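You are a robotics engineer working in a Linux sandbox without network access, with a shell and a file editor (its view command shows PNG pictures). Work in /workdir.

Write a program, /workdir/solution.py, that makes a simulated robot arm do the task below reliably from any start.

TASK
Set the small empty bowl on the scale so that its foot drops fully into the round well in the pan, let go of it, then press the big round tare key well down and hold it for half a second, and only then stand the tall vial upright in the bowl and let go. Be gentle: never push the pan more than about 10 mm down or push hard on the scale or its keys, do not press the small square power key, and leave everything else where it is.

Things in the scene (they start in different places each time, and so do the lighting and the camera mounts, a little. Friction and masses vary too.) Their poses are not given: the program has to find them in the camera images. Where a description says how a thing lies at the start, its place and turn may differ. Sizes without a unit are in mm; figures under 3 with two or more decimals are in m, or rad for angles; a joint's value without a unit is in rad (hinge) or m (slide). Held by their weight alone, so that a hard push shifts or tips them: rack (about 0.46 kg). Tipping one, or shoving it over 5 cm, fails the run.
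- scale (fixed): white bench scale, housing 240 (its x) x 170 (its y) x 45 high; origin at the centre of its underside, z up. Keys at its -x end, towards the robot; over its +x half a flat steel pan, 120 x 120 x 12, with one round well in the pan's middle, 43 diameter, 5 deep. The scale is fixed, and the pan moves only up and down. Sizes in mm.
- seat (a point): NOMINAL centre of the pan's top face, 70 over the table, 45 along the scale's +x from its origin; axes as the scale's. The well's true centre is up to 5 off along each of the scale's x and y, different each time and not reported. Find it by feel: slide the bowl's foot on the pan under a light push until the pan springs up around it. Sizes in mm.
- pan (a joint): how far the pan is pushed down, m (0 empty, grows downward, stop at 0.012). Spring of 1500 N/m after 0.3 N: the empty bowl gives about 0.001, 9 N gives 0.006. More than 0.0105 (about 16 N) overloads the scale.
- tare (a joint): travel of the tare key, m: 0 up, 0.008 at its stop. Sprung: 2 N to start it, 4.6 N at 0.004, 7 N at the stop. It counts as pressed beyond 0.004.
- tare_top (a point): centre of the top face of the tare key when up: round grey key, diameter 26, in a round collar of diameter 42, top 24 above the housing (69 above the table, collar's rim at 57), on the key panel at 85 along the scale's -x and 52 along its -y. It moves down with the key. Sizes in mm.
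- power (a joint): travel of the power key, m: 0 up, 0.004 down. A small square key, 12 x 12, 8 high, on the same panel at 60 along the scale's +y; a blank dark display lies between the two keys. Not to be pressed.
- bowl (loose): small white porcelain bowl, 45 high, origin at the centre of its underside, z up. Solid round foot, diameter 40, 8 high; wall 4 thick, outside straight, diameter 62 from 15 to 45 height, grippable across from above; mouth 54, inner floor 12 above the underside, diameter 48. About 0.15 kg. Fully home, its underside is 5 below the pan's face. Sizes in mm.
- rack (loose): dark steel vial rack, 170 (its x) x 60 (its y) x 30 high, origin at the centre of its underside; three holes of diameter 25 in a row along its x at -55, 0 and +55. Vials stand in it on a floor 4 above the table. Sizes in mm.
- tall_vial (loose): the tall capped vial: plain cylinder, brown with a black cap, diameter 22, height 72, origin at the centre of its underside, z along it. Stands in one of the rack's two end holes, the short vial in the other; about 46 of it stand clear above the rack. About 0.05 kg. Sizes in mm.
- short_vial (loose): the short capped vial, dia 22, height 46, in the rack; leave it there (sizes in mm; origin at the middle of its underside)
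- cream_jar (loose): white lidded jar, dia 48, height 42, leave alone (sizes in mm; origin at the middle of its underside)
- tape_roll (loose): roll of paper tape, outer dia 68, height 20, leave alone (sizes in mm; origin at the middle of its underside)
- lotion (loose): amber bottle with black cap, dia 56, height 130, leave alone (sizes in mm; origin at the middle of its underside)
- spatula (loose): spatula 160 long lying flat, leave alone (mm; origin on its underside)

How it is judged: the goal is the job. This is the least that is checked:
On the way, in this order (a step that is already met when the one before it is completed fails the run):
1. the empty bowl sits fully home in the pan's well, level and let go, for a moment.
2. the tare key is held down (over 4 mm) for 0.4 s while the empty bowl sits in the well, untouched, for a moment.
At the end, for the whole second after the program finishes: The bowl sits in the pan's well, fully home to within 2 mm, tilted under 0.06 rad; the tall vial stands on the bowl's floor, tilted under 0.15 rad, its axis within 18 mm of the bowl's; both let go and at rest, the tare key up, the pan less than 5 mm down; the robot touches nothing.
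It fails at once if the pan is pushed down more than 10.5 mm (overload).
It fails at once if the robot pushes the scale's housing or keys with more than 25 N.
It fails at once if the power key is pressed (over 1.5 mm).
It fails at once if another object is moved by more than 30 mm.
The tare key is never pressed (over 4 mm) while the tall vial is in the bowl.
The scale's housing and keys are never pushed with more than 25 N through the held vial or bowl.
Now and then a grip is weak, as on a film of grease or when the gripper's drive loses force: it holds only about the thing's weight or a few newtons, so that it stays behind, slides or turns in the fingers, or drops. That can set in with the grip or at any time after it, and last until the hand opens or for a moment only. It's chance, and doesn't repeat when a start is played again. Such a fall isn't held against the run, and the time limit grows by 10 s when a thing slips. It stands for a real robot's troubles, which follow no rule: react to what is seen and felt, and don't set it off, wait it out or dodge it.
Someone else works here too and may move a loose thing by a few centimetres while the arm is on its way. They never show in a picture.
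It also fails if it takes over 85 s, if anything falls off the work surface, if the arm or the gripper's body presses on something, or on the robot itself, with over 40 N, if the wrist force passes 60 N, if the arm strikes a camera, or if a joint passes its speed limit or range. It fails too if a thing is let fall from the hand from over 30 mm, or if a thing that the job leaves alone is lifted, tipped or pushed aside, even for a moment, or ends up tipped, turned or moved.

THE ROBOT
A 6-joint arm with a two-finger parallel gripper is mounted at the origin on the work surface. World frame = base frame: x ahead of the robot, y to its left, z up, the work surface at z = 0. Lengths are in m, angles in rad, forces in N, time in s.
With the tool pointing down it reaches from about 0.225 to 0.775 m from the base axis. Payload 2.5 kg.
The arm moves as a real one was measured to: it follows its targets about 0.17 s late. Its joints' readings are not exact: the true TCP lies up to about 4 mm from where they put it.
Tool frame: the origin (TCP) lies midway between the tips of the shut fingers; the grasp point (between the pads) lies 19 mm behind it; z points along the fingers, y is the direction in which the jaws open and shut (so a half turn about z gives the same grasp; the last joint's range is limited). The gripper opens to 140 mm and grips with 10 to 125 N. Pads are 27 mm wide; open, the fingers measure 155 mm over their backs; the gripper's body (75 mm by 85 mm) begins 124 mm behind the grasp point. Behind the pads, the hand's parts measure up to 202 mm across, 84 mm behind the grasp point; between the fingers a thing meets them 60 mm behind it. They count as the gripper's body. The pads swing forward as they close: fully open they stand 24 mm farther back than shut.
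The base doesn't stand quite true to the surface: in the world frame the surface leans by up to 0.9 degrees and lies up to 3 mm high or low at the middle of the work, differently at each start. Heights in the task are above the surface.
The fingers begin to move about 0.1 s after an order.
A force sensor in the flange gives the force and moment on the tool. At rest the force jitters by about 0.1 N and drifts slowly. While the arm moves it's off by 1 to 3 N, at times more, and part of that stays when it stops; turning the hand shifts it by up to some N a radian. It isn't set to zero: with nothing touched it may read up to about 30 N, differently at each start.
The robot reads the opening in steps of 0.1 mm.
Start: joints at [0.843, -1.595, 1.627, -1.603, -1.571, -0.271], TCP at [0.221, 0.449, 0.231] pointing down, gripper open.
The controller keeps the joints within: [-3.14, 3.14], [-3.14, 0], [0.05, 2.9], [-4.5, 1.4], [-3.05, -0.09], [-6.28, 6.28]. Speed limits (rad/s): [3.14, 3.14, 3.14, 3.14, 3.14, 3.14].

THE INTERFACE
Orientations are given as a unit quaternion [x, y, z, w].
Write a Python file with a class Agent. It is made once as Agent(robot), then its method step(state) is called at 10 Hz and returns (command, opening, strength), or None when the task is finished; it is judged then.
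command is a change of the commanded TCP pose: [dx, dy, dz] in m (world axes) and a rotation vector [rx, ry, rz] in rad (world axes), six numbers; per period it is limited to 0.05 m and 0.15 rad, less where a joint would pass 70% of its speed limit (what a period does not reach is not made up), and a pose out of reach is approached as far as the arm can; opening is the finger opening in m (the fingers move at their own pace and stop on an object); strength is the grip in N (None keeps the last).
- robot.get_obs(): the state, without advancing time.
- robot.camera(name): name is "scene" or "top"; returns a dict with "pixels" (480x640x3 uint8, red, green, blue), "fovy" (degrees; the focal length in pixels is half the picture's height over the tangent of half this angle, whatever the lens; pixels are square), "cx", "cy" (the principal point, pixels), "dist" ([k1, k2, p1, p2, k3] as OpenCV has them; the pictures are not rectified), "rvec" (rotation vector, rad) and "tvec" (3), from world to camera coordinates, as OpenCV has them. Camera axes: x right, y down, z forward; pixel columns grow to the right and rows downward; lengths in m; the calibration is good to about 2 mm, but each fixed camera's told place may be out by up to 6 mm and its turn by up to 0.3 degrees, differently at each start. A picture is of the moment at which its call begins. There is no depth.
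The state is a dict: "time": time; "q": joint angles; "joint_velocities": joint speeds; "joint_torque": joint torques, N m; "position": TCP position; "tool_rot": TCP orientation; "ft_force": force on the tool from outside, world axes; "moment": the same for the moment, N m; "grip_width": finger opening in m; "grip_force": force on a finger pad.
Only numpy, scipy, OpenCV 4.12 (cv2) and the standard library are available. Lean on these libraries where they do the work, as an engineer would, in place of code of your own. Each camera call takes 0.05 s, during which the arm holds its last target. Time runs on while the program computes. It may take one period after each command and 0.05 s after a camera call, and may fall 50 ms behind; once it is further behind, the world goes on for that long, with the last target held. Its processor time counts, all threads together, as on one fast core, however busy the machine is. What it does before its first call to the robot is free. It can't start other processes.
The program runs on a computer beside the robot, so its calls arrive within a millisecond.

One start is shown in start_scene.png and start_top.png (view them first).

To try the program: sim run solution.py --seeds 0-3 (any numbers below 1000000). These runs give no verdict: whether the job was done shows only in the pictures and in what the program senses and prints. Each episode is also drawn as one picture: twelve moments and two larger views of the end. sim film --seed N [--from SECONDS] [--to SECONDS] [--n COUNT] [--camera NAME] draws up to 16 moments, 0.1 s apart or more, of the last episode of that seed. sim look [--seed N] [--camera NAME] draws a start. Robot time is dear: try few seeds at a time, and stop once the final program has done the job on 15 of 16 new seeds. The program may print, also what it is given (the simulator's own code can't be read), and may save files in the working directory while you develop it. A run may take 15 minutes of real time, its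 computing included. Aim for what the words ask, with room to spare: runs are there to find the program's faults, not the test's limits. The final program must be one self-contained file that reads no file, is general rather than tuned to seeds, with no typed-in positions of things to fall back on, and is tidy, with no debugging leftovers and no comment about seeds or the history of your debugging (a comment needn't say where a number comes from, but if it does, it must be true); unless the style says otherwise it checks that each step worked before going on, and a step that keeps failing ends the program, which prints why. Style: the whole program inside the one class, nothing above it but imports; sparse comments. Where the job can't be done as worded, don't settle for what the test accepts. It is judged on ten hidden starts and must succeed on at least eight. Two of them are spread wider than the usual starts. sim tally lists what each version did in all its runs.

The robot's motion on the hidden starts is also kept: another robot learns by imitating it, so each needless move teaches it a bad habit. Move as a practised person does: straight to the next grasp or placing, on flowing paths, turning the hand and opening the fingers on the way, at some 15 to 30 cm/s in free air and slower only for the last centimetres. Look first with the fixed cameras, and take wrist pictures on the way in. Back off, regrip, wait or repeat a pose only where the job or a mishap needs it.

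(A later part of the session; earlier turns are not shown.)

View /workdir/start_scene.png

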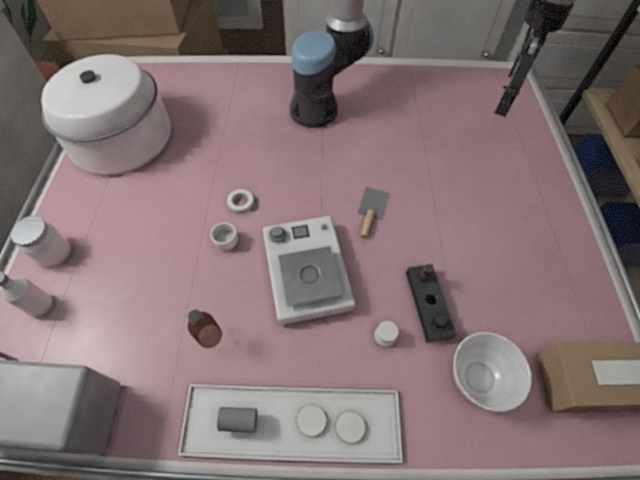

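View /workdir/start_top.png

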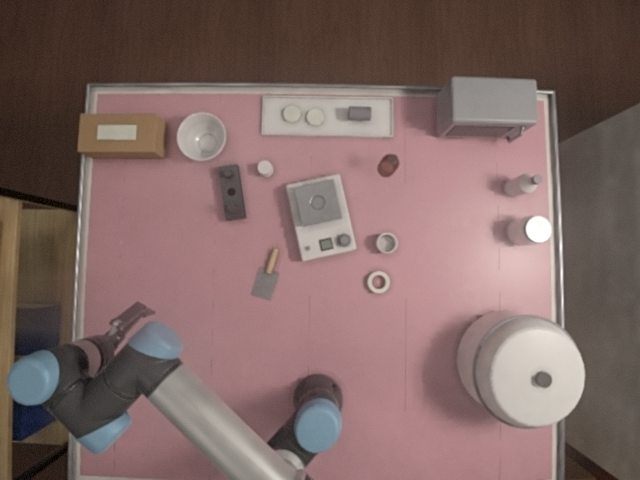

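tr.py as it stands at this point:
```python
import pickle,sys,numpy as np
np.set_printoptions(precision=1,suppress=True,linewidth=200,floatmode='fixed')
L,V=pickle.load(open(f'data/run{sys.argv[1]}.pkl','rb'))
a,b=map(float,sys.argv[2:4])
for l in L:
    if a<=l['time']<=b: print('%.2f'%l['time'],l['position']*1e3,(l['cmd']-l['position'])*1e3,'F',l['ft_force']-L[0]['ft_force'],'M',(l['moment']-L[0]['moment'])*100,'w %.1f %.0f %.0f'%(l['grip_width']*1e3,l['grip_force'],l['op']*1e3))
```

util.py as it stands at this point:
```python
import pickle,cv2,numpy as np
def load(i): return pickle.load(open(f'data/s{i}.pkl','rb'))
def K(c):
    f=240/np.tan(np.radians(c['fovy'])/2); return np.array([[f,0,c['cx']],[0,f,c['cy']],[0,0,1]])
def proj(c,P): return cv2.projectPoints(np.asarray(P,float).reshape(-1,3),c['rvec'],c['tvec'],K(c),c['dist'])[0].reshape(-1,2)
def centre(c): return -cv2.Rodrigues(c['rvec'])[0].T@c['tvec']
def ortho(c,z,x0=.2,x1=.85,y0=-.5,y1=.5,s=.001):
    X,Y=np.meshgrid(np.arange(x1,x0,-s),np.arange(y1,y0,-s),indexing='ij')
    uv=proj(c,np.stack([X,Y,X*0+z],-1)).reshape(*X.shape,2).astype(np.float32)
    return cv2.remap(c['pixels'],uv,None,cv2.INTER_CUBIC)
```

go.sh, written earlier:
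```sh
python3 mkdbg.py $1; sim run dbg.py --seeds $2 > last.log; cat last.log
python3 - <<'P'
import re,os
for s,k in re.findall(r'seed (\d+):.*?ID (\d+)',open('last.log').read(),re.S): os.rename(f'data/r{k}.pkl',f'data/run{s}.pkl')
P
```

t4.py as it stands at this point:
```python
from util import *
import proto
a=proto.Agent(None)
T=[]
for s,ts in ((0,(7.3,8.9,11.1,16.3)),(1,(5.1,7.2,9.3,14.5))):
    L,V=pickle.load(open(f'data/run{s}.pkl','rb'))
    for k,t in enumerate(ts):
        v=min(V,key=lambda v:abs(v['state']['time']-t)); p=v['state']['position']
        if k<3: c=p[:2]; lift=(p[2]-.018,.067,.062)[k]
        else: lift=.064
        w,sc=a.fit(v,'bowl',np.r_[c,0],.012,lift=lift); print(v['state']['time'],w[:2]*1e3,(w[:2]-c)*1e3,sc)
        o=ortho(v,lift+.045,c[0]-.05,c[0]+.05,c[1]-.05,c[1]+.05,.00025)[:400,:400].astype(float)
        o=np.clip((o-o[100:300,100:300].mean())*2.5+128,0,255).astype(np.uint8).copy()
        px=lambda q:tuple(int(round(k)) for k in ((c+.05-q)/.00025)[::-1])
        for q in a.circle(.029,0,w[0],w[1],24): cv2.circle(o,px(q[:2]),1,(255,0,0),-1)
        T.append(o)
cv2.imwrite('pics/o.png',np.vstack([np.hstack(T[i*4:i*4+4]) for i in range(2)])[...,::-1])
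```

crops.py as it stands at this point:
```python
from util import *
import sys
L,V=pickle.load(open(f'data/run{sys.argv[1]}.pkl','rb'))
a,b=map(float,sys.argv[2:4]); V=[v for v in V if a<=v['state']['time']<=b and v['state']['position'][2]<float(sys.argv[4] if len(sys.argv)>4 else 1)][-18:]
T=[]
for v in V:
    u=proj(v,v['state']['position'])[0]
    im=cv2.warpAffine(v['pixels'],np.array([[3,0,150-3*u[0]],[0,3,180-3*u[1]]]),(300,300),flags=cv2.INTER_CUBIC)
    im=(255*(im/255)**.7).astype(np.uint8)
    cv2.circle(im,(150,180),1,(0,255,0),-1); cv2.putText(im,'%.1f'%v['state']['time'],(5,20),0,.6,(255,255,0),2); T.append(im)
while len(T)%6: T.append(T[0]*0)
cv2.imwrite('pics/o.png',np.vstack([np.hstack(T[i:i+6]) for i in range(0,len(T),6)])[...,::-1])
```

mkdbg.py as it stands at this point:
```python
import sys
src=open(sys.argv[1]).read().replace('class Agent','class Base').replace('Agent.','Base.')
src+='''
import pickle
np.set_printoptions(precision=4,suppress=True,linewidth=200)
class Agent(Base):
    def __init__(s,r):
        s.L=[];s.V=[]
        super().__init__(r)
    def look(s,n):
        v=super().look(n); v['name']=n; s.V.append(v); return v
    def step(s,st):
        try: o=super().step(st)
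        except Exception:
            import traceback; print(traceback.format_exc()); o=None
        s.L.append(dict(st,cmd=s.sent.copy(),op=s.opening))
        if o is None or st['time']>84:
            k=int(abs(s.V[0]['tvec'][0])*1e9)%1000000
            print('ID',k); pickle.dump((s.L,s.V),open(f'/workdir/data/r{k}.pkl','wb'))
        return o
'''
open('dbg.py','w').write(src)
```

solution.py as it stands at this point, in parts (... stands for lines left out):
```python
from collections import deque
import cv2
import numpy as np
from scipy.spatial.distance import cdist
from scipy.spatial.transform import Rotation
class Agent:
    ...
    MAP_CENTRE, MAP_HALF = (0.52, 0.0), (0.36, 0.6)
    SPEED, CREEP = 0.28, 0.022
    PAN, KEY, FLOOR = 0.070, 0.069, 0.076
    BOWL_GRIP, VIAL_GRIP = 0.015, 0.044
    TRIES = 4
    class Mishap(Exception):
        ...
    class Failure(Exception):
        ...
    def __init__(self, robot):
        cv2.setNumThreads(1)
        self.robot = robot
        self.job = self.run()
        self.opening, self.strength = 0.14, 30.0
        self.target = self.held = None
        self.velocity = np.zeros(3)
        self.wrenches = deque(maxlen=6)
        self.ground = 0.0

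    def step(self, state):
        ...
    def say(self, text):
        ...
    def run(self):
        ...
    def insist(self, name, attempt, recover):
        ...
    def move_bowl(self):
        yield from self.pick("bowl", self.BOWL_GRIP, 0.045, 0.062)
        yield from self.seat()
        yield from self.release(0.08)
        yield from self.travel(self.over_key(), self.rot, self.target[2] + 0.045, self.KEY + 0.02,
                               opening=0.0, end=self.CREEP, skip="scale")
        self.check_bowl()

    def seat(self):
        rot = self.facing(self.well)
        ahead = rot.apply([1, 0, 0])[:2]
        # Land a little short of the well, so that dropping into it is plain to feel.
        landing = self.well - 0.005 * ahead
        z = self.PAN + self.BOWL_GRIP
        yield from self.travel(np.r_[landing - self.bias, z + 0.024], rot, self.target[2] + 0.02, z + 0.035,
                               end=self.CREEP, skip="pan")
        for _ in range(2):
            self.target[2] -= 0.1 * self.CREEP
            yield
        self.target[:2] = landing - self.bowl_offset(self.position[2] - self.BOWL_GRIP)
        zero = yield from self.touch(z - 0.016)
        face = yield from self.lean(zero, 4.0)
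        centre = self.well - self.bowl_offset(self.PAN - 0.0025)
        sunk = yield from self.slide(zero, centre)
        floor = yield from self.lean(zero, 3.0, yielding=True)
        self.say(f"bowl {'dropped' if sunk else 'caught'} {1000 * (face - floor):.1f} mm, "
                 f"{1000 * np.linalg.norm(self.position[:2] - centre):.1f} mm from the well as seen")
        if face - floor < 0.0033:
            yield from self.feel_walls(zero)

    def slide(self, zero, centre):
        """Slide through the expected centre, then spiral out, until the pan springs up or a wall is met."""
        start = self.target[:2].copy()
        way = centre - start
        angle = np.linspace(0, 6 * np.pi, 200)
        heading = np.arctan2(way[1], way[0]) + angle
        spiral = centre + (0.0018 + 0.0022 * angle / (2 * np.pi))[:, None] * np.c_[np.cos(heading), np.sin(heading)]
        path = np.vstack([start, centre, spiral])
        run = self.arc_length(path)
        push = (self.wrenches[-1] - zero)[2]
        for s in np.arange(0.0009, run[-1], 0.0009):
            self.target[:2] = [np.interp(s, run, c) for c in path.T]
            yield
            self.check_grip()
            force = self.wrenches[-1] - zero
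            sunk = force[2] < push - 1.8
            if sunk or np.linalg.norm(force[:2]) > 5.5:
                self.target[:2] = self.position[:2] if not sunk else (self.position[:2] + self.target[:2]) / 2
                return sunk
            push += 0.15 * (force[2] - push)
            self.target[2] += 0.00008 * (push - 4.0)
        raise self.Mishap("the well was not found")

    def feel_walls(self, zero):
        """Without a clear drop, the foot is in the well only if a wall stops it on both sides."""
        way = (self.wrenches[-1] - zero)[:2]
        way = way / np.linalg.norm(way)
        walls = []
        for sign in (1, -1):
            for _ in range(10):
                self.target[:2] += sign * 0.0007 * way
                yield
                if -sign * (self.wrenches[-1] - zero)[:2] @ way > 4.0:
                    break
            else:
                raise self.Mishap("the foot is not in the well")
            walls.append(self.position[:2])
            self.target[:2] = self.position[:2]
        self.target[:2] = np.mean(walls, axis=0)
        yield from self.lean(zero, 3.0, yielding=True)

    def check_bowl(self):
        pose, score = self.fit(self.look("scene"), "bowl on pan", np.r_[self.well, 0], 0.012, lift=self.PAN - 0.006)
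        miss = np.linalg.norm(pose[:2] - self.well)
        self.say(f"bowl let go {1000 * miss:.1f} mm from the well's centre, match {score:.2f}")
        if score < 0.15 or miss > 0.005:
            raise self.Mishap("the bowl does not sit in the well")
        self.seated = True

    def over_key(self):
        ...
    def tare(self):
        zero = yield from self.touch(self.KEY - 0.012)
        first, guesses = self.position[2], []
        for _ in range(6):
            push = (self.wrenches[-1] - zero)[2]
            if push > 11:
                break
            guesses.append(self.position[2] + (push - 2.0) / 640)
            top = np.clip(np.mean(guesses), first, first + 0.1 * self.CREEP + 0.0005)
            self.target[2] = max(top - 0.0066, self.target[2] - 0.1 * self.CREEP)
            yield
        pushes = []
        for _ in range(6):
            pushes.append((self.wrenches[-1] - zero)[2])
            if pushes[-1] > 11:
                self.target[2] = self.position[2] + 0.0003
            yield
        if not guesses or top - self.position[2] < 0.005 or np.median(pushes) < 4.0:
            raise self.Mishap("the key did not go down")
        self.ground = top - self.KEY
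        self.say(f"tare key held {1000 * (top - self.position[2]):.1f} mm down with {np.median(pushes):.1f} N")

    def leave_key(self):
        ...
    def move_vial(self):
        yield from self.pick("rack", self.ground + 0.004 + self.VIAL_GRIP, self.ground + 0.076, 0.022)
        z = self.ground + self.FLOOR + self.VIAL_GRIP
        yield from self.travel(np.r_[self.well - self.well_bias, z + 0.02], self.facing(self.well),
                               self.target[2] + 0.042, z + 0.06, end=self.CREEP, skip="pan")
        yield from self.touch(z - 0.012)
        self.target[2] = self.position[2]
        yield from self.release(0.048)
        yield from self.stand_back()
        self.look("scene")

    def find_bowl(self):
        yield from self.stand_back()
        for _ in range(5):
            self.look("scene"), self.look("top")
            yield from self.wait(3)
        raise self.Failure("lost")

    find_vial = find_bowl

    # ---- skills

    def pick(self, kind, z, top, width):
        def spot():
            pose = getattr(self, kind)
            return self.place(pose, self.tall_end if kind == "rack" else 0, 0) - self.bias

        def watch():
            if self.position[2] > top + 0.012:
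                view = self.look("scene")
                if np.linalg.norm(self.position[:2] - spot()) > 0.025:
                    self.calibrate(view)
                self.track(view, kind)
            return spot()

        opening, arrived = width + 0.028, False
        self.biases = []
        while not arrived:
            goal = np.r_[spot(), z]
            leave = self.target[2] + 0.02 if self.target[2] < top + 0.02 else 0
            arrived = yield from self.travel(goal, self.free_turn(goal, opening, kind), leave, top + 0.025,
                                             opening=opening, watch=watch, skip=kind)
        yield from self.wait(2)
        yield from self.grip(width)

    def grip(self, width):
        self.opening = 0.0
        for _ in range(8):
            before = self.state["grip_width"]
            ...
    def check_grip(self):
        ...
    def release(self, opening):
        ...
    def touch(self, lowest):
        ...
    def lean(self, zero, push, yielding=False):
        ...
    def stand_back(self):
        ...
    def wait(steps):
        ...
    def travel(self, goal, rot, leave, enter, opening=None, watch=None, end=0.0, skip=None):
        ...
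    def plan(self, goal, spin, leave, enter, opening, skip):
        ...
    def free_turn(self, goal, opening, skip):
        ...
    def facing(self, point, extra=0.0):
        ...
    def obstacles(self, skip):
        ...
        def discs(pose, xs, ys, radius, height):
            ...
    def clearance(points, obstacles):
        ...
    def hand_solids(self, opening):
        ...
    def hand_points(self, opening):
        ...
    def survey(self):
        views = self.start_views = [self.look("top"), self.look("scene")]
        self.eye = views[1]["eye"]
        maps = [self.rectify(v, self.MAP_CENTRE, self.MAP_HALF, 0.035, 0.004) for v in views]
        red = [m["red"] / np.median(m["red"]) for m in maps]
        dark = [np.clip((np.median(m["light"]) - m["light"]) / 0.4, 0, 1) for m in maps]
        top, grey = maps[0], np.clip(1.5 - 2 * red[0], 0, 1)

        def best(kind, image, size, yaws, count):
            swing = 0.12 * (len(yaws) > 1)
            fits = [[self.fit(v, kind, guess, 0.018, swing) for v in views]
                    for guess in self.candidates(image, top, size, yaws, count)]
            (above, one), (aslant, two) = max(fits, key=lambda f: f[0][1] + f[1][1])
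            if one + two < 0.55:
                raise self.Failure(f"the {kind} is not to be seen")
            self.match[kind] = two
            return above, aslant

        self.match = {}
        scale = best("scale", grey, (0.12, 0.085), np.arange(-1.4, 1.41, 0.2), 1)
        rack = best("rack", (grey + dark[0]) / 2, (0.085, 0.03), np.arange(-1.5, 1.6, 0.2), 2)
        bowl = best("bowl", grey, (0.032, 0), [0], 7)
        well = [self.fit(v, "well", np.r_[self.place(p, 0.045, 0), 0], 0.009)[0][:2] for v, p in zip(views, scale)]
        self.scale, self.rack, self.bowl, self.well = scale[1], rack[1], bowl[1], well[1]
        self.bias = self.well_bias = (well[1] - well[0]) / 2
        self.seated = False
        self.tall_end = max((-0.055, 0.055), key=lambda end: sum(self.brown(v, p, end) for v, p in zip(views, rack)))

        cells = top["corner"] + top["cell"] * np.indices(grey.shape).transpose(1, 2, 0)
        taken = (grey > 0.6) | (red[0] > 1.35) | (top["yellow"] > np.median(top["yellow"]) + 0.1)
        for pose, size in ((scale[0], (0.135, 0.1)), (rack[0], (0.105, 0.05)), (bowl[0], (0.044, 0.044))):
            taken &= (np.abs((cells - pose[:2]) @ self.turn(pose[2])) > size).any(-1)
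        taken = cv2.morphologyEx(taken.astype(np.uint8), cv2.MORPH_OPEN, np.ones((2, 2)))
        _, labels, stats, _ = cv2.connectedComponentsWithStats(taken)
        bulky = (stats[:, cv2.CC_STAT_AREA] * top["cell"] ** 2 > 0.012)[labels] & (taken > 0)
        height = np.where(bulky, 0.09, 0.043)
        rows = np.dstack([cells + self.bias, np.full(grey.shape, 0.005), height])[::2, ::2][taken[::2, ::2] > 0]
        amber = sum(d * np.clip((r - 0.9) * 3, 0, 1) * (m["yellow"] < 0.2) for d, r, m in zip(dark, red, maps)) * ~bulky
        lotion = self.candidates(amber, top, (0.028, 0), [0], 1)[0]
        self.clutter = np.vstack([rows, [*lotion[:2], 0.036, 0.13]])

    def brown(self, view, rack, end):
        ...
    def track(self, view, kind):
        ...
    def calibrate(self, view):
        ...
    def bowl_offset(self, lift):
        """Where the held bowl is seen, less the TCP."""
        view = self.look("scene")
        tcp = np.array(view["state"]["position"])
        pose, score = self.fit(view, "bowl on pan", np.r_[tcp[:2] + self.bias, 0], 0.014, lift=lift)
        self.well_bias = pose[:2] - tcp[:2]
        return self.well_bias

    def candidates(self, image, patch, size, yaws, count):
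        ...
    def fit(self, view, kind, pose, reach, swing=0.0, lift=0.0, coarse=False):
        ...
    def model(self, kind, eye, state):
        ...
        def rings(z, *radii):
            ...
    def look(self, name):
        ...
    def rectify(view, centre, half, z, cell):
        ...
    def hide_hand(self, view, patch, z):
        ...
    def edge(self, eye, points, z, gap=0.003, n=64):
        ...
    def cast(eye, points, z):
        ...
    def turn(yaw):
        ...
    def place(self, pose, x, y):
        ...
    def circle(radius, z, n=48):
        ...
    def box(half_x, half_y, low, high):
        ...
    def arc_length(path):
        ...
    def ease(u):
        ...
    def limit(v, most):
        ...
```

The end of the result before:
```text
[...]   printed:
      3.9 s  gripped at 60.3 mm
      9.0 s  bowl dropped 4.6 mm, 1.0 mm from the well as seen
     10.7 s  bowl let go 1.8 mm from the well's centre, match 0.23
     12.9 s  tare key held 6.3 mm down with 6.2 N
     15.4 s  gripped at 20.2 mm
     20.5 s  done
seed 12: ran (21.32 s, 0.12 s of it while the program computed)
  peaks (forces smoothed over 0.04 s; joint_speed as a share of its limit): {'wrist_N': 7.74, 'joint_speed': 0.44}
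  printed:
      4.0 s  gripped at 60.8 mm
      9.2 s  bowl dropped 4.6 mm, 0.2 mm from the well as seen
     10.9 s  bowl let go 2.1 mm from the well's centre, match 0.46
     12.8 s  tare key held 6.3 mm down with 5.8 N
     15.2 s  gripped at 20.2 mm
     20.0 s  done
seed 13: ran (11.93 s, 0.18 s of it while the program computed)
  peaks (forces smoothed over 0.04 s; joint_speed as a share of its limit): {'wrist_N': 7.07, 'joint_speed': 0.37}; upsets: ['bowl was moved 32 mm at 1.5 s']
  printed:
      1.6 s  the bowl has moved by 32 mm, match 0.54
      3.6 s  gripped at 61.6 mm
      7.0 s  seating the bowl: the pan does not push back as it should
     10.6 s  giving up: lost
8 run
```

```bash
cd /workdir; python3 tr.py 13 4.8 7.4 | cut -c1-130; cat > t8.py <<'E'
from util import *
import solution,sys
from scipy.spatial.transform import Rotation as Ro
np.set_printoptions(precision=1,suppress=True,linewidth=200,floatmode='fixed')
class R:
    def __init__(s,V): s.V=list(V)
    def get_obs(s): return s.V[0]['state']
    def camera(s,n): return s.V.pop(0)
T=[]
def cases(seeds):
  for s in seeds:
    L,V=pickle.load(open(f'data/run{s}.pkl','rb'))
    a=solution.Agent(R(V)); a.state=L[0]; a.survey()
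    H=[v for v in V if 0.055<v['state']['grip_width']<0.064 and v['state']['grip_force']>5]
    rel=[l for l in L if l['op']==.08]
    yield s,a,H[:2],rel[0]['position'] if rel else None,V
if __name__=='__main__':
  for s,a,H,fin,V in cases(range(2,14)):
    out=[]
    for k,v in enumerate(H):
        p=v['state']['position']; Rm=Ro.from_quat(v['state']['tool_rot']).as_matrix()[:2,:2]
        lift=(p[2]-.015,.0675)[k]
        pb,sp=a.fit(v,'pads',np.r_[p[:2]+a.bias,0],.012,lift=p[2]); a.bias=pb[:2]-p[:2]
        w,sc=a.fit(v,'bowl on pan',np.r_[pb[:2],0],.014,lift=lift)
        tr=a.well-fin[:2] if fin is not None else a.bias
        out+=[(w[:2]-p[:2]-tr)@Rm*1e3,'%.2f'%sc,(a.bias-tr)@Rm*1e3,'%.2f'%sp]
        if k:
            c=p[:2]+tr
            o=ortho(v,lift+.045,c[0]-.06,c[0]+.06,c[1]-.06,c[1]+.06,.0003)[:400,:400].astype(float)
            o=np.clip((o-o[120:280,120:280].mean())*2+128,0,255).astype(np.uint8).copy()
            px=lambda q:tuple(int(round(k)) for k in ((c+.06-q)/.0003)[::-1])
            for q in a.circle(.029,0,24): cv2.circle(o,px(q[:2]+w[:2]),1,(255,0,0),-1); cv2.circle(o,px(q[:2]+c),1,(0,255,0),-1)
            cv2.putText(o,str(s),(5,20),0,.6,(255,255,0),2);T.append(o)
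    print(s,*out)
  while len(T)%4:T.append(T[0]*0)
  cv2.imwrite('pics/o.png',np.vstack([np.hstack(T[i:i+4]) for i in range(0,len(T),4)])[...,::-1])
E
python3 t8.py
```

View /workdir/pics/o.png

```text
4.88 [601.7  68.1 141.8] [ 35.4 -57.7   1.0] F [ 1.7  2.2 -1.4] M [  8.3   4.6 -22.6] w 59.1 35 0
4.98 [616.2  45.1 143.0] [ 32.6 -53.0  -2.0] F [ 0.6  1.4 -0.8] M [  4.5   4.2 -20.9] w 59.1 35 0
5.08 [629.7  23.4 142.9] [ 29.1 -47.3  -4.7] F [ 1.6  0.8 -1.2] M [  2.9   3.6 -19.3] w 59.1 35 0
5.18 [641.9   3.7 141.7] [ 25.4 -41.2  -7.3] F [ 2.1  3.3 -0.4] M [  1.2   0.3 -22.4] w 59.1 35 0
5.28 [652.7 -13.6 139.4] [ 21.3 -34.5 -10.4] F [ 1.8  2.8 -1.1] M [  1.1   2.4 -20.1] w 59.1 35 0
5.38 [662.0 -28.6 136.1] [ 15.6 -25.3 -15.1] F [ 1.8  1.2 -0.4] M [ -0.6  -0.4 -22.3] w 59.1 35 0
5.48 [669.5 -40.7 131.4] [  8.2 -13.3 -18.4] F [ 1.3  2.3 -1.3] M [ -2.7  -2.7 -20.8] w 59.1 35 0
5.58 [674.5 -48.9 124.7] [  3.3  -5.2 -15.7] F [ 1.9  1.7 -0.7] M [ -6.8  -3.8 -19.7] w 59.1 35 0
5.68 [676.6 -52.4 117.4] [  1.2  -1.6 -10.6] F [ 1.4  1.7 -2.3] M [  1.7   1.9 -20.5] w 59.1 35 0
5.78 [677.3 -53.6 111.9] [ 0.5 -0.5 -7.3] F [ 2.6  2.7 -1.7] M [  4.8   4.7 -22.1] w 59.1 35 0
5.88 [677.5 -53.9 108.4] [ 3.1  3.2 -6.0] F [ 1.8  2.5 -0.5] M [  7.1   5.6 -21.4] w 59.1 35 0
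6.03 [677.9 -53.7 105.1] [ 2.7  3.0 -4.9] F [ 1.6  2.3 -0.5] M [ -0.2  11.3 -20.3] w 59.1 35 0
6.13 [679.2 -52.2 103.3] [ 1.3  1.5 -5.3] F [ 1.9  2.5 -1.2] M [ 10.6   2.7 -22.3] w 59.1 35 0
6.23 [680.1 -51.1 101.2] [ 0.5  0.4 -2.0] F [1.4 2.3 0.0] M [  6.8   6.3 -21.3] w 59.1 35 0
6.33 [680.3 -50.8  99.3] [ 0.3  0.1 -4.0] F [ 1.6  1.9 -0.7] M [  6.3   8.7 -20.1] w 59.1 35 0
6.43 [680.4 -50.7  98.6] [ 0.1  0.0 -2.0] F [1.9 2.3 0.0] M [  6.1   6.5 -19.9] w 59.1 35 0
6.53 [680.4 -50.7  96.9] [ 0.1 -0.0 -4.5] F [ 2.5  1.5 -1.5] M [  7.8   5.6 -20.0] w 59.1 35 0
6.63 [680.5 -50.7  96.0] [ 0.1 -0.0 -4.1] F [ 1.8  2.0 -0.9] M [  6.6   3.8 -19.6] w 59.1 35 0
6.73 [680.5 -50.7  94.0] [ 0.1 -0.0 -4.8] F [ 1.4  1.7 -1.9] M [  7.5   5.3 -18.7] w 59.1 35 0
6.83 [680.5 -50.7  92.3] [ 0.1 -0.0 -4.3] F [ 1.2  1.4 -1.2] M [  7.5   5.9 -19.6] w 59.1 35 0
6.93 [680.5 -50.7  90.4] [ 0.1 -0.0 -4.3] F [ 1.1  2.2 -1.1] M [  7.4   5.0 -19.0] w 59.1 35 0
7.03 [680.5 -50.7  88.7] [ 0.1 -0.0 -2.5] F [ 2.2  1.0 -0.7] M [  6.6   7.3 -19.7] w 59.1 35 82
7.13 [680.4 -50.7  87.0] [ 0.1 -0.0 -0.9] F [ 2.3  2.0 -1.3] M [  7.2   6.3 -18.7] w 59.1 35 82
7.23 [680.5 -50.7  86.4] [ 0.0 -0.0  6.7] F [2.5 1.9 0.5] M [  6.2   5.4 -17.9] w 80.5 0 82
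7.33 [680.4 -50.7  86.7] [ 0.1 -0.0 20.4] F [ 2.0  1.2 -0.0] M [  5.9   6.3 -16.8] w 82.0 0 82
2 [-0.8  0.6] 0.47 [2.3 1.5] 0.62 [-0.1  0.3] 0.46 [3.0 1.4] 0.57
3 [ 1.0 -1.4] 0.41 [4.4 1.7] 0.45 [-0.5 -2.4] 0.41 [4.7 1.5] 0.43
4 [-0.2 -0.8] 0.50 [1.2 0.0] 0.66 [ 0.6 -1.0] 0.54 [ 2.5 -0.7] 0.62
5 [-0.4  0.5] 0.37 [1.3 1.4] 0.65 [-0.0 -0.4] 0.39 [1.5 1.4] 0.64
6 [ 0.4 -0.6] 0.39 [ 2.2 -0.1] 0.56 [-0.8  0.3] 0.29 [2.1 0.5] 0.55
7 [-0.0 -1.2] 0.38 [-1.4 -0.3] 0.50 [ 0.5 -1.5] 0.35 [-1.4  0.5] 0.49
8 [-1.6  0.1] 0.43 [-2.5 -1.2] 0.65 [-1.4 -0.0] 0.44 [-2.3 -1.4] 0.66
9 [-1.4 -2.9] 0.24 [-0.1 -0.9] 0.62 [4.2 1.0] 0.26 [ 0.1 -0.7] 0.58
10 [-1.7 -0.4] 0.37 [-1.7  1.1] 0.57 [ 0.8 -0.4] 0.42 [-0.6  0.9] 0.50
11 [0.5 0.9] 0.58 [ 6.2 -0.0] 0.83 [-2.1 -0.2] 0.63 [ 5.6 -0.1] 0.83
12 [1.4 1.9] 0.33 [3.3 1.5] 0.43 [-0.5 -0.5] 0.34 [3.7 1.4] 0.41
13 [-2.6  0.3] 0.35 [0.0 0.0] 0.46
```

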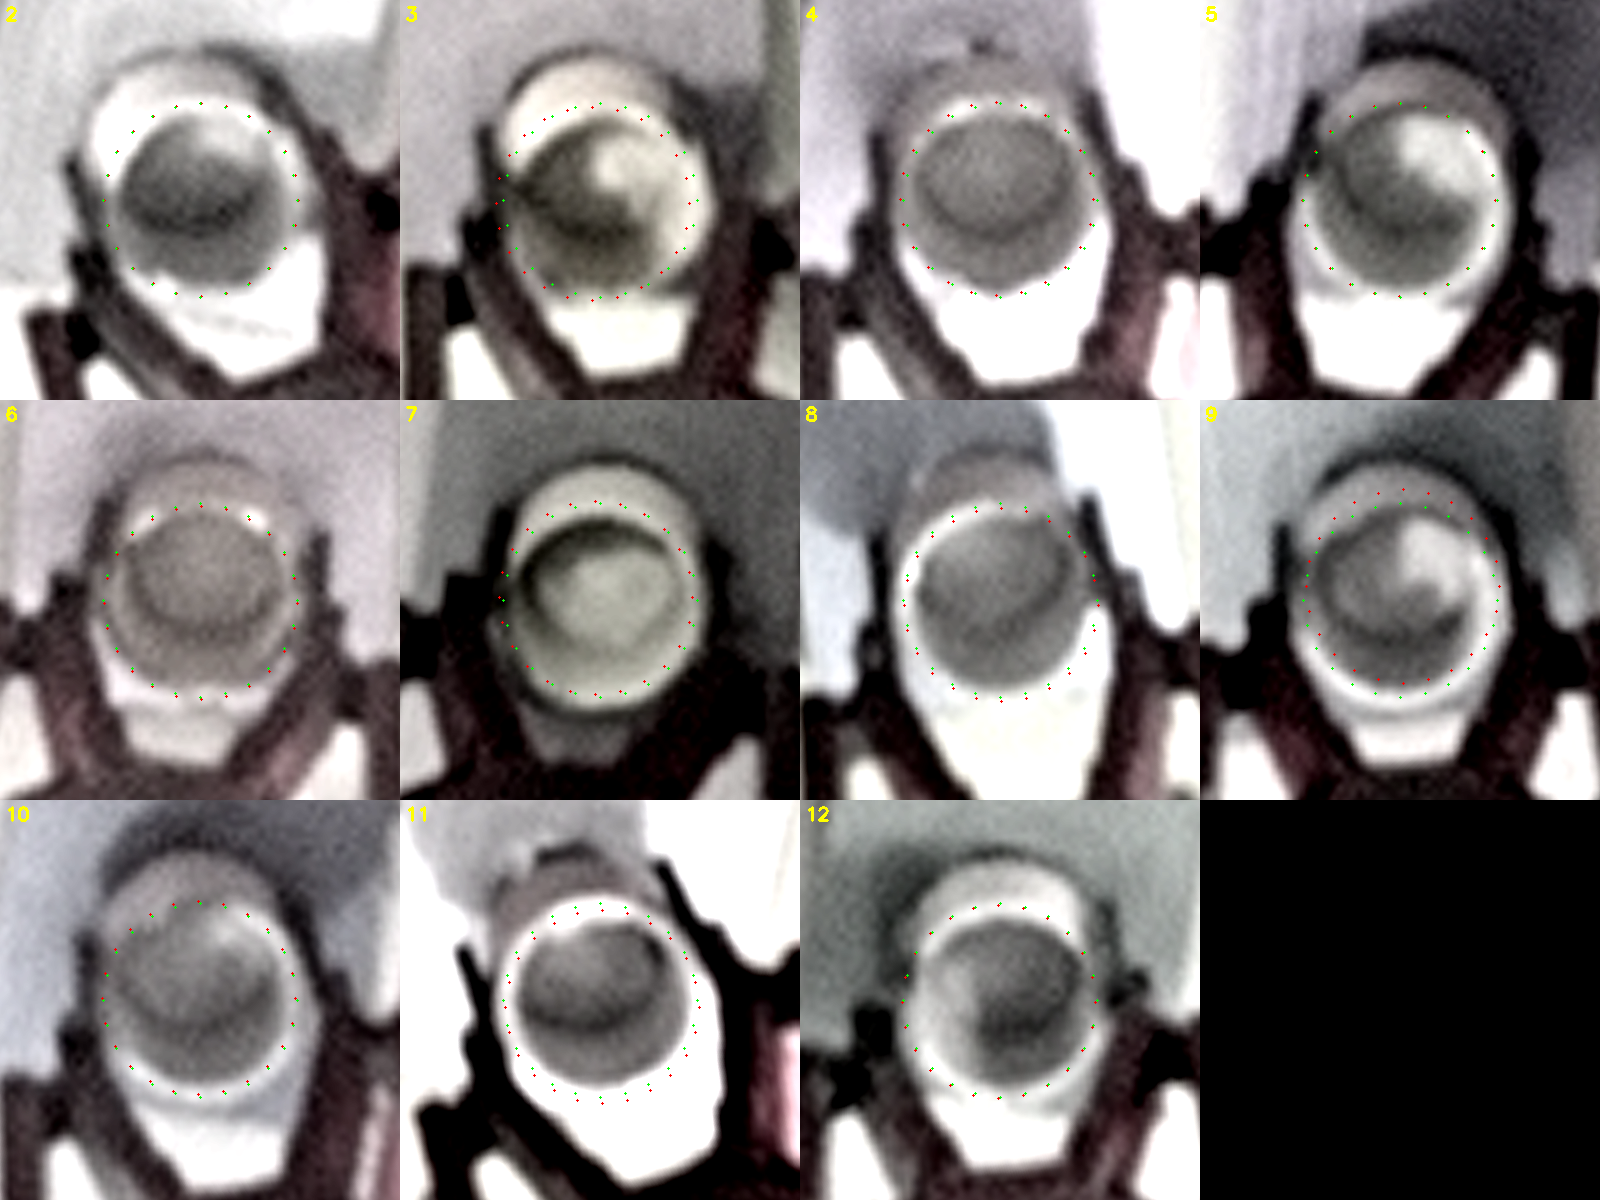

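```bash
cd /workdir; cat > t9.py <<'E'
from t8 import *
C=list(cases(range(2,13)))
def mk(a,var):
    def model(kind,eye,st):
        if kind!='x': return solution.Agent.model(a,kind,eye,st)
        z=.045; ring=lambda r,h=z:a.cast(eye,a.circle(r,h),z)
        solid=np.vstack([a.circle(.031,z),a.circle(.031,.015),a.circle(.02,0)])
        inner,outer=a.edge(eye,solid,z)
        vis=np.linalg.norm(ring(.024,.012),axis=1)<.022
        cu=dict(y=("yellow",inner,outer,.04),m=("light",ring(.029),ring(.024),.25),b=("light",ring(.029),ring(.034),.25),
          M=("light",ring(.029),ring(.025),.12),B=("light",ring(.029),ring(.033),.12),
          c=("light",ring(.0195,.012)[vis],ring(.0235,.012)[vis],.15),d=("light",ring(.0275,.012)[vis],ring(.0235,.012)[vis],.15))
        return z,[cu[k] for k in var]
    a.model=model
for var in ('ymb','yMB','yM','yMcd','yMBcd','Mcd','MMcd','MBcd','yyMMBcd','ymbcd','yMMBd'):
    E=[]
    for s,a,H,fin,V in C:
        mk(a,var); e=[]
        for k,v in enumerate(H):
            p=v['state']['position']; Rm=Ro.from_quat(v['state']['tool_rot']).as_matrix()[:2,:2]
            pb,sp=a.fit(v,'pads',np.r_[p[:2]+a.bias,0],.012,lift=p[2]); a.bias=pb[:2]-p[:2]
            for j in ([0,0],[.0015,.0015]):
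                w,sc=a.fit(v,'x',np.r_[pb[:2]+j,0],.012,lift=(p[2]-.015,.0675)[k]); e.append((w[:2]-p[:2]-(a.well-fin[:2]))@Rm*1e3)
        E.append(e)
    E=np.array(E); print(var,'mean',E[:,2:].mean((0,1)),'sd',E[:,2:].std((0,1)),'max',abs(E[:,2:]).max((0,1)),'hover',E[:,:2].std((0,1)),abs(E[:,:2]).max((0,1)),'y',E[:,2,1])
E
python3 t9.py
```

```text
ymb mean [ 0.2 -0.4] sd [1.6 0.8] max [4.5 2.4] hover [1.1 1.3] [2.2 3.5] y [ 0.3 -2.4 -1.0 -0.4  0.3 -1.5 -0.0  1.0 -0.4 -0.2 -0.5]
yMB mean [-0.0 -0.4] sd [1.4 1.2] max [3.6 2.8] hover [1.2 1.4] [2.3 3.5] y [-0.1 -2.4 -1.6 -0.4  0.5 -2.8 -0.1  0.8 -0.2 -0.2  1.4]
yM mean [-0.5 -0.6] sd [1.7 0.9] max [3.4 2.4] hover [1.1 1.8] [2.3 4.6] y [ 0.4 -2.4 -1.0 -0.4  0.4 -1.3 -0.0  0.8 -0.6 -0.3 -1.7]
yMcd mean [-2.7  0.4] sd [1.6 1.0] max [6.7 2.1] hover [1.8 1.3] [5.6 3.1] y [ 2.0  2.1 -0.4  0.4  0.5 -0.3 -0.3 -1.4  0.0  1.2  1.7]
yMBcd mean [-2.1  0.2] sd [1.4 1.2] max [6.4 2.7] hover [1.5 1.3] [4.7 2.8] y [ 1.5  1.5 -0.5  0.4  0.0 -2.7 -0.2 -1.4  0.0  1.1  1.7]
Mcd mean [-2.7  0.4] sd [1.6 1.0] max [6.7 2.1] hover [1.8 1.4] [5.6 3.4] y [ 1.9  2.1 -0.5  0.4  0.5 -0.3 -0.3 -0.6  0.0  1.1  1.7]
MMcd mean [-2.4  0.1] sd [1.3 1.1] max [5.5 2.4] hover [1.5 1.3] [4.6 2.8] y [ 0.9  2.1 -0.6 -0.0  0.5 -0.1 -0.2 -2.1 -0.2  1.1  1.7]
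MBcd mean [-2.2  0.3] sd [1.4 1.2] max [6.4 2.9] hover [1.5 1.4] [4.7 3.4] y [ 1.2  1.5 -0.4  0.4  0.4 -2.9 -0.2 -1.4  0.0  1.0  2.4]
yyMMBcd mean [-1.7 -0.2] sd [1.0 1.3] max [4.3 2.7] hover [1.3 1.3] [4.2 3.1] y [ 0.8 -1.3 -0.5  0.4 -0.4 -2.7 -0.2 -2.1 -0.2  1.1  1.7]
ymbcd mean [-2.5  0.4] sd [1.6 1.0] max [6.8 2.1] hover [1.5 1.3] [4.7 2.7] y [ 2.0  1.5 -0.4  0.2  0.1 -1.0 -0.4 -0.6  0.4  1.1  1.7]
yMMBd mean [-2.1 -0.2] sd [2.2 1.5] max [11.0  3.0] hover [3.9 1.6] [15.0  3.4] y [ 0.3 -2.2 -0.6  0.4  0.4 -2.8 -0.2  2.6 -0.2  1.0  1.7]
```

```bash
cd /workdir; cat > ed.py <<'E'
import re
class Src:
    def __init__(s): s.t=open('solution.py').read()
    def rep(s,a,b):
        assert s.t.count(a)==1,(s.t.count(a),a); s.t=s.t.replace(a,b)
    def meth(s,name,new):
        m=re.search(r'^    def %s\(.*?(?=^    (def |@|# ----|find_vial =)|\Z)'%name,s.t,re.S|re.M); assert m,name
        s.t=s.t[:m.start()]+(new.strip('\n')+'\n\n' if new else '')+s.t[m.end():]
    def save(s): open('solution.py','w').write(s.t.rstrip()+'\n')
E
python3 - <<'E'
from ed import Src
s=Src()
s.meth('seat','''
    def seat(self):
        rot = self.facing(self.well)
        axes = rot.as_matrix()[:2, :2]
        # Land a little short of the well, so that dropping into it is plain to feel.
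        landing = self.well - 0.005 * axes[:, 0]
        z = self.PAN + self.BOWL_GRIP
        yield from self.travel(np.r_[landing - self.bias, z + 0.024], rot, self.target[2] + 0.02, z + 0.035,
                               end=self.CREEP)
        yield from self.creep(2)
        aloft = self.bowl_offset(axes)
        self.target[:2] = landing - aloft
        yield from self.creep(1)
        zero = yield from self.touch(z - 0.016)
        face = yield from self.lean(zero, 4.5)
        offset = self.bowl_offset(axes, self.PAN - 0.003)
        centre = self.well - offset - axes[:, 1] * (axes[:, 1] @ (aloft - offset)) / 2

        for point in self.search_path(centre, axes):
            self.target[:2] = point
            yield
            self.check_grip()
            force = self.wrenches[-1] - zero
            sunk = face - self.position[2] - force[2] / self.SPRING
            if np.linalg.norm(force[:2]) > 5.5:
                yield from self.feel_walls(zero)
                self.say("the foot is caught between the well's walls")
                break
            if sunk > 0.0017:
                self.target[:2] = (self.position[:2] + point) / 2
                sunk = face - (yield from self.lean(zero, 4.0))
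                if sunk > 0.0035:
                    self.say(f"the foot dropped {1000 * sunk:.1f} mm into the well")
                    break
                face -= sunk / 2
        else:
            raise self.Mishap("the well was not found")

    def search_path(self, centre, axes):
        """Through the expected centre, then round it in a spiral drawn out along the line of sight."""
        turns = np.linspace(0, 3, 200)
        spiral = np.c_[(0.004 + 0.0015 * turns) * np.cos(2 * np.pi * turns), (0.0018 + 0.0022 * turns) * np.sin(2 * np.pi * turns)]
        path = np.vstack([self.target[:2], centre, centre + spiral @ axes.T])
        run = self.arc_length(path)
        return np.transpose([np.interp(np.arange(0.001, run[-1], 0.001), run, c) for c in path.T])
''')
s.meth('slide','')
s.meth('feel_walls','''
    def feel_walls(self, zero):
        """Without a clear drop, the foot is in the well only if a wall stops it on the other side too."""
        way = (self.wrenches[-1] - zero)[:2]
        way, wall = way / np.linalg.norm(way), self.position[:2]
        self.target[:2] = wall
        for _ in range(12):
            self.target[:2] += 0.0006 * way
            yield
            if (zero - self.wrenches[-1])[:2] @ way > 4.5:
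                self.target[:2] = (wall + self.position[:2]) / 2
                yield from self.lean(zero, 4.0)
                return
        raise self.Mishap("the foot is stuck but not in the well")
''')
s.meth('touch','''
    def creep(self, steps):
        for _ in range(steps):
            self.target[2] -= 0.1 * self.CREEP
            yield

    def touch(self, lowest):
        """Creep down until something pushes back; returns the force reading in free air."""
        free = list(self.wrenches)[-4:]
        while True:
            zero = np.mean(free[-10:], axis=0)
            before, now = (self.wrenches[i][2] - zero[2] for i in (-2, -1))
            if now > 2.2 or min(before, now) > 1.3:
                return zero
            if self.position[2] < lowest + 0.0005:
                raise self.Mishap("nothing was felt where it should be")
            if max(before, now) < 1.0:
                free.append(self.wrenches[-2])
            self.target[2] = max(self.target[2] - 0.1 * self.CREEP, lowest)
            yield
            self.check_grip()
''')
s.meth('lean','''
    def lean(self, zero, push):
        """Push the sprung pan with the given force, giving way sideways; returns the height of first contact."""
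        for n in range(35):
            force = self.wrenches[-1] - zero
            heights = [self.position[2] + force[2] / self.SPRING] + (heights if n else [])
            if n > 1 and abs(force[2] - push) < 1.0 and abs(self.target[2] - self.position[2]) < 0.001:
                return np.mean(heights[:2])
            if self.position[2] < self.PAN + self.BOWL_GRIP - 0.022:
                break
            self.target[2] = heights[0] - push / self.SPRING - 0.0003 - 0.0012 * (force[2] < 1.0)
            if np.linalg.norm(force[:2]) > 2.0:
                self.target[:2] += self.limit(0.00008 * force[:2], 0.0004)
            yield
            self.check_grip()
        raise self.Mishap("the pan does not push back as it should")
''')
s.meth('bowl_offset','''
    def bowl_offset(self, axes, lift=None):
        """Where the held bowl is seen, less the TCP; across the jaws the fingers show it as well."""
        view = self.look("scene")
        tcp = np.array(view["state"]["position"])
        pads, score = self.fit(view, "pads", np.r_[tcp[:2] + self.bias, 0], 0.009, lift=tcp[2])
        if score > 0.35:
            self.bias = self.scale_bias = pads[:2] - tcp[:2]
        bowl, score = self.fit(view, "bowl on scale", np.r_[tcp[:2] + self.bias, 0], 0.009, lift=lift or tcp[2] - self.BOWL_GRIP)
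        along, across = (bowl[:2] - tcp[:2] - self.bias) @ axes
        return self.bias + axes @ [along, across / 2] * (score > 0.15)
''')
s.t=s.t.replace('"bowl on pan"','"bowl on scale"').replace('well_bias','scale_bias').replace(', skip="pan"','')
s.rep("    TRIES = 4","    SPRING = 1500.0\n    TRIES = 4")
s.rep("first + 0.1 * self.CREEP + 0.0005)","first + 0.2 * self.CREEP)")
s.rep('''        yield from self.touch(z - 0.012)
''','''        yield from self.creep(3)
        yield from self.touch(z - 0.012)
''')
s.rep('''yield from self.pick("bowl", self.BOWL_GRIP, 0.045, 0.062)''','''yield from self.pick("bowl", self.bowl_level + self.BOWL_GRIP, self.bowl_level + 0.045, 0.062)''')
s.rep("self.ground = 0.0","self.ground = self.bowl_level = 0.0")
s.rep('''                self.track(view, kind)''','''                if kind == "rack" or not self.bowl_level:
                    self.track(view, kind)''')
s.meth('find_bowl','''
    def find_bowl(self):
        near = self.position[:2] + self.bias
        yield from self.stand_back()
        yield from self.wait(4)
        view = self.look("scene")
        patch = self.rectify(view, near, (0.25, 0.25), 0.03, 0.004)
        grey = np.clip(1.5 - 2 * patch["red"] / self.table_red, 0, 1)
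        found = [(*self.fit(view, "bowl", guess, 0.018), 0.0) for guess in self.candidates(grey, patch, (0.034, 0), [0], 6)]
        for level, x, reach in ((self.PAN - 0.003, 0.045, 0.06), (0.045, -0.07, 0.08)):
            found.append((*self.fit(view, "bowl on scale", np.r_[self.place(self.scale, x, 0), 0], reach, lift=level, coarse=True), level))
        self.say(str([(np.round(p[:2], 3), round(c, 2), l) for p, c, l in found]))
        self.look("top")
        found = [f for f in found if abs(self.level(f[0]) - f[2]) < 0.01]
        pose, score, level = max(found, key=lambda f: f[1], default=(None, 0, 0))
        if score < 0.25:
            raise self.Mishap("the bowl is not to be seen standing anywhere")
        self.bowl, self.bowl_level, self.match["bowl"] = pose, level, score

    def level(self, point):
        """The height of the surface at a point."""
        x, y = np.abs((point[:2] - self.scale[:2]) @ self.turn(self.scale[2]))
        if np.abs((point[:2] - self.well) @ self.turn(self.scale[2])).max() < 0.06:
            return self.PAN
        return 0.045 if x < 0.12 and y < 0.085 else 0.0

    def find_vial(self):
        yield from self.stand_back()
        for _ in range(5):
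            self.look("scene"), self.look("top")
            yield from self.wait(3)
        raise self.Failure("lost")
''')
s.rep("    find_vial = find_bowl\n\n","")
s.rep('''        dark = [np''','''        self.table_red = np.median(maps[1]["red"])
        dark = [np''')
s.save()
m=open('mkdbg.py').read()
m=m.replace("        s.L.append(","""        if INJ and o is not None:
            if not hasattr(s,'inj'):
                rng=np.random.default_rng(int(abs(s.V[0]['tvec'][0])*1e9)+INJ); s.inj={.062:rng.uniform(0,2.2),.022:rng.uniform(0,2.6)}; s.t0=None; s.left=0
                s.inj.update(FORCE); s.inj={k:v for k,v in s.inj.items() if v is not None}
            if s.held in s.inj:
                s.t0=s.t0 or st['time']
                if st['time']-s.t0>=s.inj[s.held]: s.w=s.held; del s.inj[s.held]; s.t0=None; s.left=STEPS; print('INJECT %.1f'%st['time'],st['position'])
            if s.left: s.left-=1; o=(o[0],s.w+.003,o[2])
        s.L.append(""").replace("open('dbg.py'","src+='\\nINJ=%s\\nFORCE=%s\\nSTEPS=%s\\n'%tuple((sys.argv[2:]+['0','{}','2'][len(sys.argv)-2:]))\nopen('dbg.py'")
open('mkdbg.py','w').write(m)
E
sed -i 's/python3 mkdbg.py $1;/python3 mkdbg.py $1 $3 $4 $5;/' go.sh; mkdir -p keep; cp data/run*.pkl keep/; sh go.sh solution.py 13-18 1 | grep -v -e ID
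```

```text
seed 13: ran (29.37 s, 0.17 s of it while the program computed)
  peaks (forces smoothed over 0.04 s; joint_speed as a share of its limit): {'wrist_N': 7.08, 'joint_speed': 0.35}; upsets: ['bowl was moved 32 mm at 1.5 s']
  printed:
      1.5 s  the bowl has moved by 32 mm, match 0.53
      3.7 s  gripped at 61.6 mm
    INJECT 3.9 [0.4872 0.2476 0.0198]
      4.3 s  seating the bowl: it slipped out of the fingers
      6.1 s  [(array([0.478, 0.243]), 0.49, 0.0), (array([0.351, 0.162]), 0.14, 0.0), (array([0.698, 0.189]), 0.1, 0.0), (array([0.351, 0.161]), 0.13, 0.0), (array([0.557, 0.013]), 0.17, 0.0), (array([0.731, 0.34 ]), 0.12, 0.0), (array([ 0.738, -0.099]), 0.19, 0.067), (array([ 0.572, -0.086]), 0.24, 0.045)]
      7.9 s  gripped at 61.5 mm
      8.5 s  seating the bowl: it slipped out of the fingers
     10.3 s  [(array([0.486, 0.215]), 0.54, 0.0), (array([0.349, 0.163]), 0.13, 0.0), (array([0.698, 0.189]), 0.1, 0.0), (array([0.558, 0.013]), 0.17, 0.0), (array([0.349, 0.163]), 0.13, 0.0), (array([0.723, 0.345]), 0.12, 0.0), (array([ 0.74 , -0.099]), 0.19, 0.067), (array([ 0.572, -0.086]), 0.25, 0.045)]
     12.2 s  gripped at 59.3 mm
     16.7 s  the foot dropped 4.3 mm into the well
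     18.4 s  bowl let go 0.0 mm from the well's centre, match 0.45
     20.4 s  tare key held 6.3 mm down with 6.1 N
     23.2 s  gripped at 20.2 mm
    INJECT 24.5 [ 0.5362 -0.2482  0.1953]
     24.9 s  placing the vial: it slipped out of the fingers
     28.1 s  giving up: lost
seed 14: ran (20.54 s, 0.14 s of it while the program computed)
  peaks (forces smoothed over 0.04 s; joint_speed as a share of its limit): {'wrist_N': 7.88, 'joint_speed': 0.43}
  printed:
      3.6 s  gripped at 61.5 mm
    INJECT 5.4 [0.6592 0.1216 0.1226]
      7.7 s  the foot is caught between the well's walls
      9.5 s  bowl let go 0.8 mm from the well's centre, match 0.56
     11.5 s  tare key held 6.3 mm down with 6.0 N
     14.3 s  gripped at 20.4 mm
    INJECT 15.6 [ 0.6543 -0.0493  0.1986]
     16.0 s  placing the vial: it slipped out of the fingers
     19.2 s  giving up: lost
seed 15: ran (34.1 s, 0.15 s of it while the program computed)
  peaks (forces smoothed over 0.04 s; joint_speed as a share of its limit): {'wrist_N': 46.05, 'joint_speed': 0.51}
  printed:
      4.2 s  gripped at 61.6 mm
    INJECT 5.8 [0.6097 0.1033 0.119 ]
      6.2 s  seating the bowl: it slipped out of the fingers
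      8.1 s  [(array([0.855, 0.152]), 0.15, 0.0), (array([0.744, 0.27 ]), 0.14, 0.0), (array([0.786, 0.345]), 0.1, 0.0), (array([0.443, 0.145]), 0.21, 0.0), (array([0.671, 0.145]), 0.14, 0.0), (array([0.648, 0.041]), 0.14, 0.0), (array([0.672, 0.04 ]), 0.16, 0.067), (array([0.471, 0.135]), 0.23, 0.045)]
      8.1 s  seating the bowl: the bowl is not to be seen standing anywhere
      9.7 s  [(array([0.744, 0.27 ]), 0.13, 0.0), (array([ 0.367, -0.168]), 0.35, 0.0), (array([0.326, 0.134]), 0.23, 0.0), (array([0.671, 0.145]), 0.13, 0.0), (array([0.5  , 0.186]), 0.16, 0.0), (array([0.648, 0.041]), 0.13, 0.0), (array([0.671, 0.04 ]), 0.16, 0.067), (array([0.506, 0.078]), 0.26, 0.045)]
     12.3 s  seating the bowl: the fingers missed it
     14.4 s  [(array([ 0.367, -0.181]), 0.36, 0.0), (array([ 0.523, -0.183]), 0.15, 0.0), (array([0.476, 0.085]), 0.26, 0.0), (array([0.254, 0.057]), 0.47, 0.0), (array([ 0.485, -0.226]), 0.14, 0.0), (array([ 0.438, -0.234]), 0.13, 0.0), (array([0.672, 0.041]), 0.16, 0.067), (array([0.506, 0.079]), 0.26, 0.045)]
     16.6 s  gripped at 61.5 mm
     21.2 s  the foot dropped 4.8 mm into the well
     22.9 s  bowl let go 0.0 mm from the well's centre, match 0.51
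     24.9 s  tare key held 6.3 mm down with 5.9 N
     27.6 s  gripped at 20.1 mm
    INJECT 29.2 [0.5636 0.0002 0.2012]
     29.6 s  placing the vial: it slipped out of the fingers
     32.8 s  giving up: lost
seed 16: ran (28.51 s, 0.16 s of it while the program computed)
  peaks (forces smoothed over 0.04 s; joint_speed as a share of its limit): {'wrist_N': 6.7, 'joint_speed': 0.4}; upsets: ['bowl was moved 20 mm at 1.6 s']
  printed:
      1.7 s  the bowl has moved by 20 mm, match 0.52
      4.0 s  gripped at 60.8 mm
    INJECT 5.2 [0.5895 0.2032 0.1384]
      5.6 s  seating the bowl: it slipped out of the fingers
      7.3 s  [(array([0.602, 0.143]), 0.58, 0.0), (array([0.858, 0.158]), 0.16, 0.0), (array([0.724, 0.209]), 0.14, 0.0), (array([0.346, 0.172]), 0.12, 0.0), (array([ 0.487, -0.016]), 0.26, 0.0), (array([0.496, 0.087]), 0.16, 0.0), (array([0.655, 0.069]), 0.11, 0.067), (array([ 0.518, -0.015]), 0.28, 0.045)]
     11.0 s  gripped at 61.6 mm
     16.5 s  the foot dropped 5.0 mm into the well
     18.2 s  bowl let go 1.8 mm from the well's centre, match 0.50
     20.1 s  tare key held 6.3 mm down with 6.3 N
     22.8 s  gripped at 20.4 mm
    INJECT 25.3 [0.6223 0.0142 0.1569]
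     27.2 s  done
seed 17: ran (24.75 s, 0.15 s of it while the program computed)
  peaks (forces smoothed over 0.04 s; joint_speed as a share of its limit): {'wrist_N': 6.22, 'joint_speed': 0.44}
  printed:
      4.0 s  gripped at 61.0 mm
    INJECT 5.0 [0.618  0.0893 0.1322]
      5.5 s  seating the bowl: it slipped out of the fingers
      7.2 s  [(array([0.637, 0.031]), 0.6, 0.0), (array([ 0.389, -0.177]), 0.34, 0.0), (array([0.727, 0.204]), 0.1, 0.0), (array([ 0.523, -0.081]), 0.16, 0.0), (array([0.857, 0.156]), 0.18, 0.0), (array([ 0.859, -0.189]), 0.15, 0.0), (array([ 0.714, -0.179]), 0.2, 0.067), (array([ 0.544, -0.175]), 0.25, 0.045)]
      9.2 s  gripped at 60.9 mm
     13.2 s  the foot dropped 4.7 mm into the well
     14.8 s  bowl let go 0.4 mm from the well's centre, match 0.48
     16.9 s  tare key held 6.3 mm down with 6.4 N
     17.6 s  the rack has moved by 51 mm, match 0.36
     17.8 s  the rack has moved by 51 mm, match 0.50
     19.2 s  gripped at 20.0 mm
    INJECT 19.9 [ 0.4364 -0.3572  0.1276]
     20.2 s  placing the vial: it slipped out of the fingers
     23.4 s  giving up: lost
seed 18: ran (24.37 s, 0.17 s of it while the program computed)
  peaks (forces smoothed over 0.04 s; joint_speed as a share of its limit): {'wrist_N': 7.82, 'joint_speed': 0.49}; upsets: ['bowl was moved 35 mm at 1.8 s']
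  printed:
      1.9 s  the bowl has moved by 35 mm, match 0.54
      3.6 s  gripped at 59.7 mm
    INJECT 4.1 [0.5088 0.2491 0.0681]
      4.5 s  seating the bowl: it slipped out of the fingers
      6.2 s  [(array([0.523, 0.195]), 0.39, 0.0), (array([0.685, 0.227]), 0.11, 0.0), (array([0.728, 0.09 ]), 0.14, 0.0), (array([ 0.7  , -0.015]), 0.12, 0.0), (array([0.531, 0.026]), 0.2, 0.0), (array([0.396, 0.108]), 0.15, 0.0), (array([0.727, 0.086]), 0.12, 0.067), (array([0.556, 0.025]), 0.18, 0.045)]
      8.2 s  gripped at 59.5 mm
     12.3 s  the foot dropped 4.9 mm into the well
     14.0 s  bowl let go 0.2 mm from the well's centre, match 0.44
     15.8 s  tare key held 6.2 mm down with 6.2 N
     18.3 s  gripped at 20.2 mm
    INJECT 19.5 [ 0.6217 -0.0907  0.2007]
     19.9 s  placing the vial: it slipped out of the fingers
     23.1 s  giving up: lost
seed 13 drawn, picture: /workdir/pics/film_48_13.png
seed 14 drawn, picture: /workdir/pics/film_48_14.png
seed 15 drawn, picture: /workdir/pics/film_48_15.png
seed 16 drawn, picture: /workdir/pics/film_48_16.png
seed 17 drawn, picture: /workdir/pics/film_48_17.png
seed 18 drawn, picture: /workdir/pics/film_48_18.png
6 run
```

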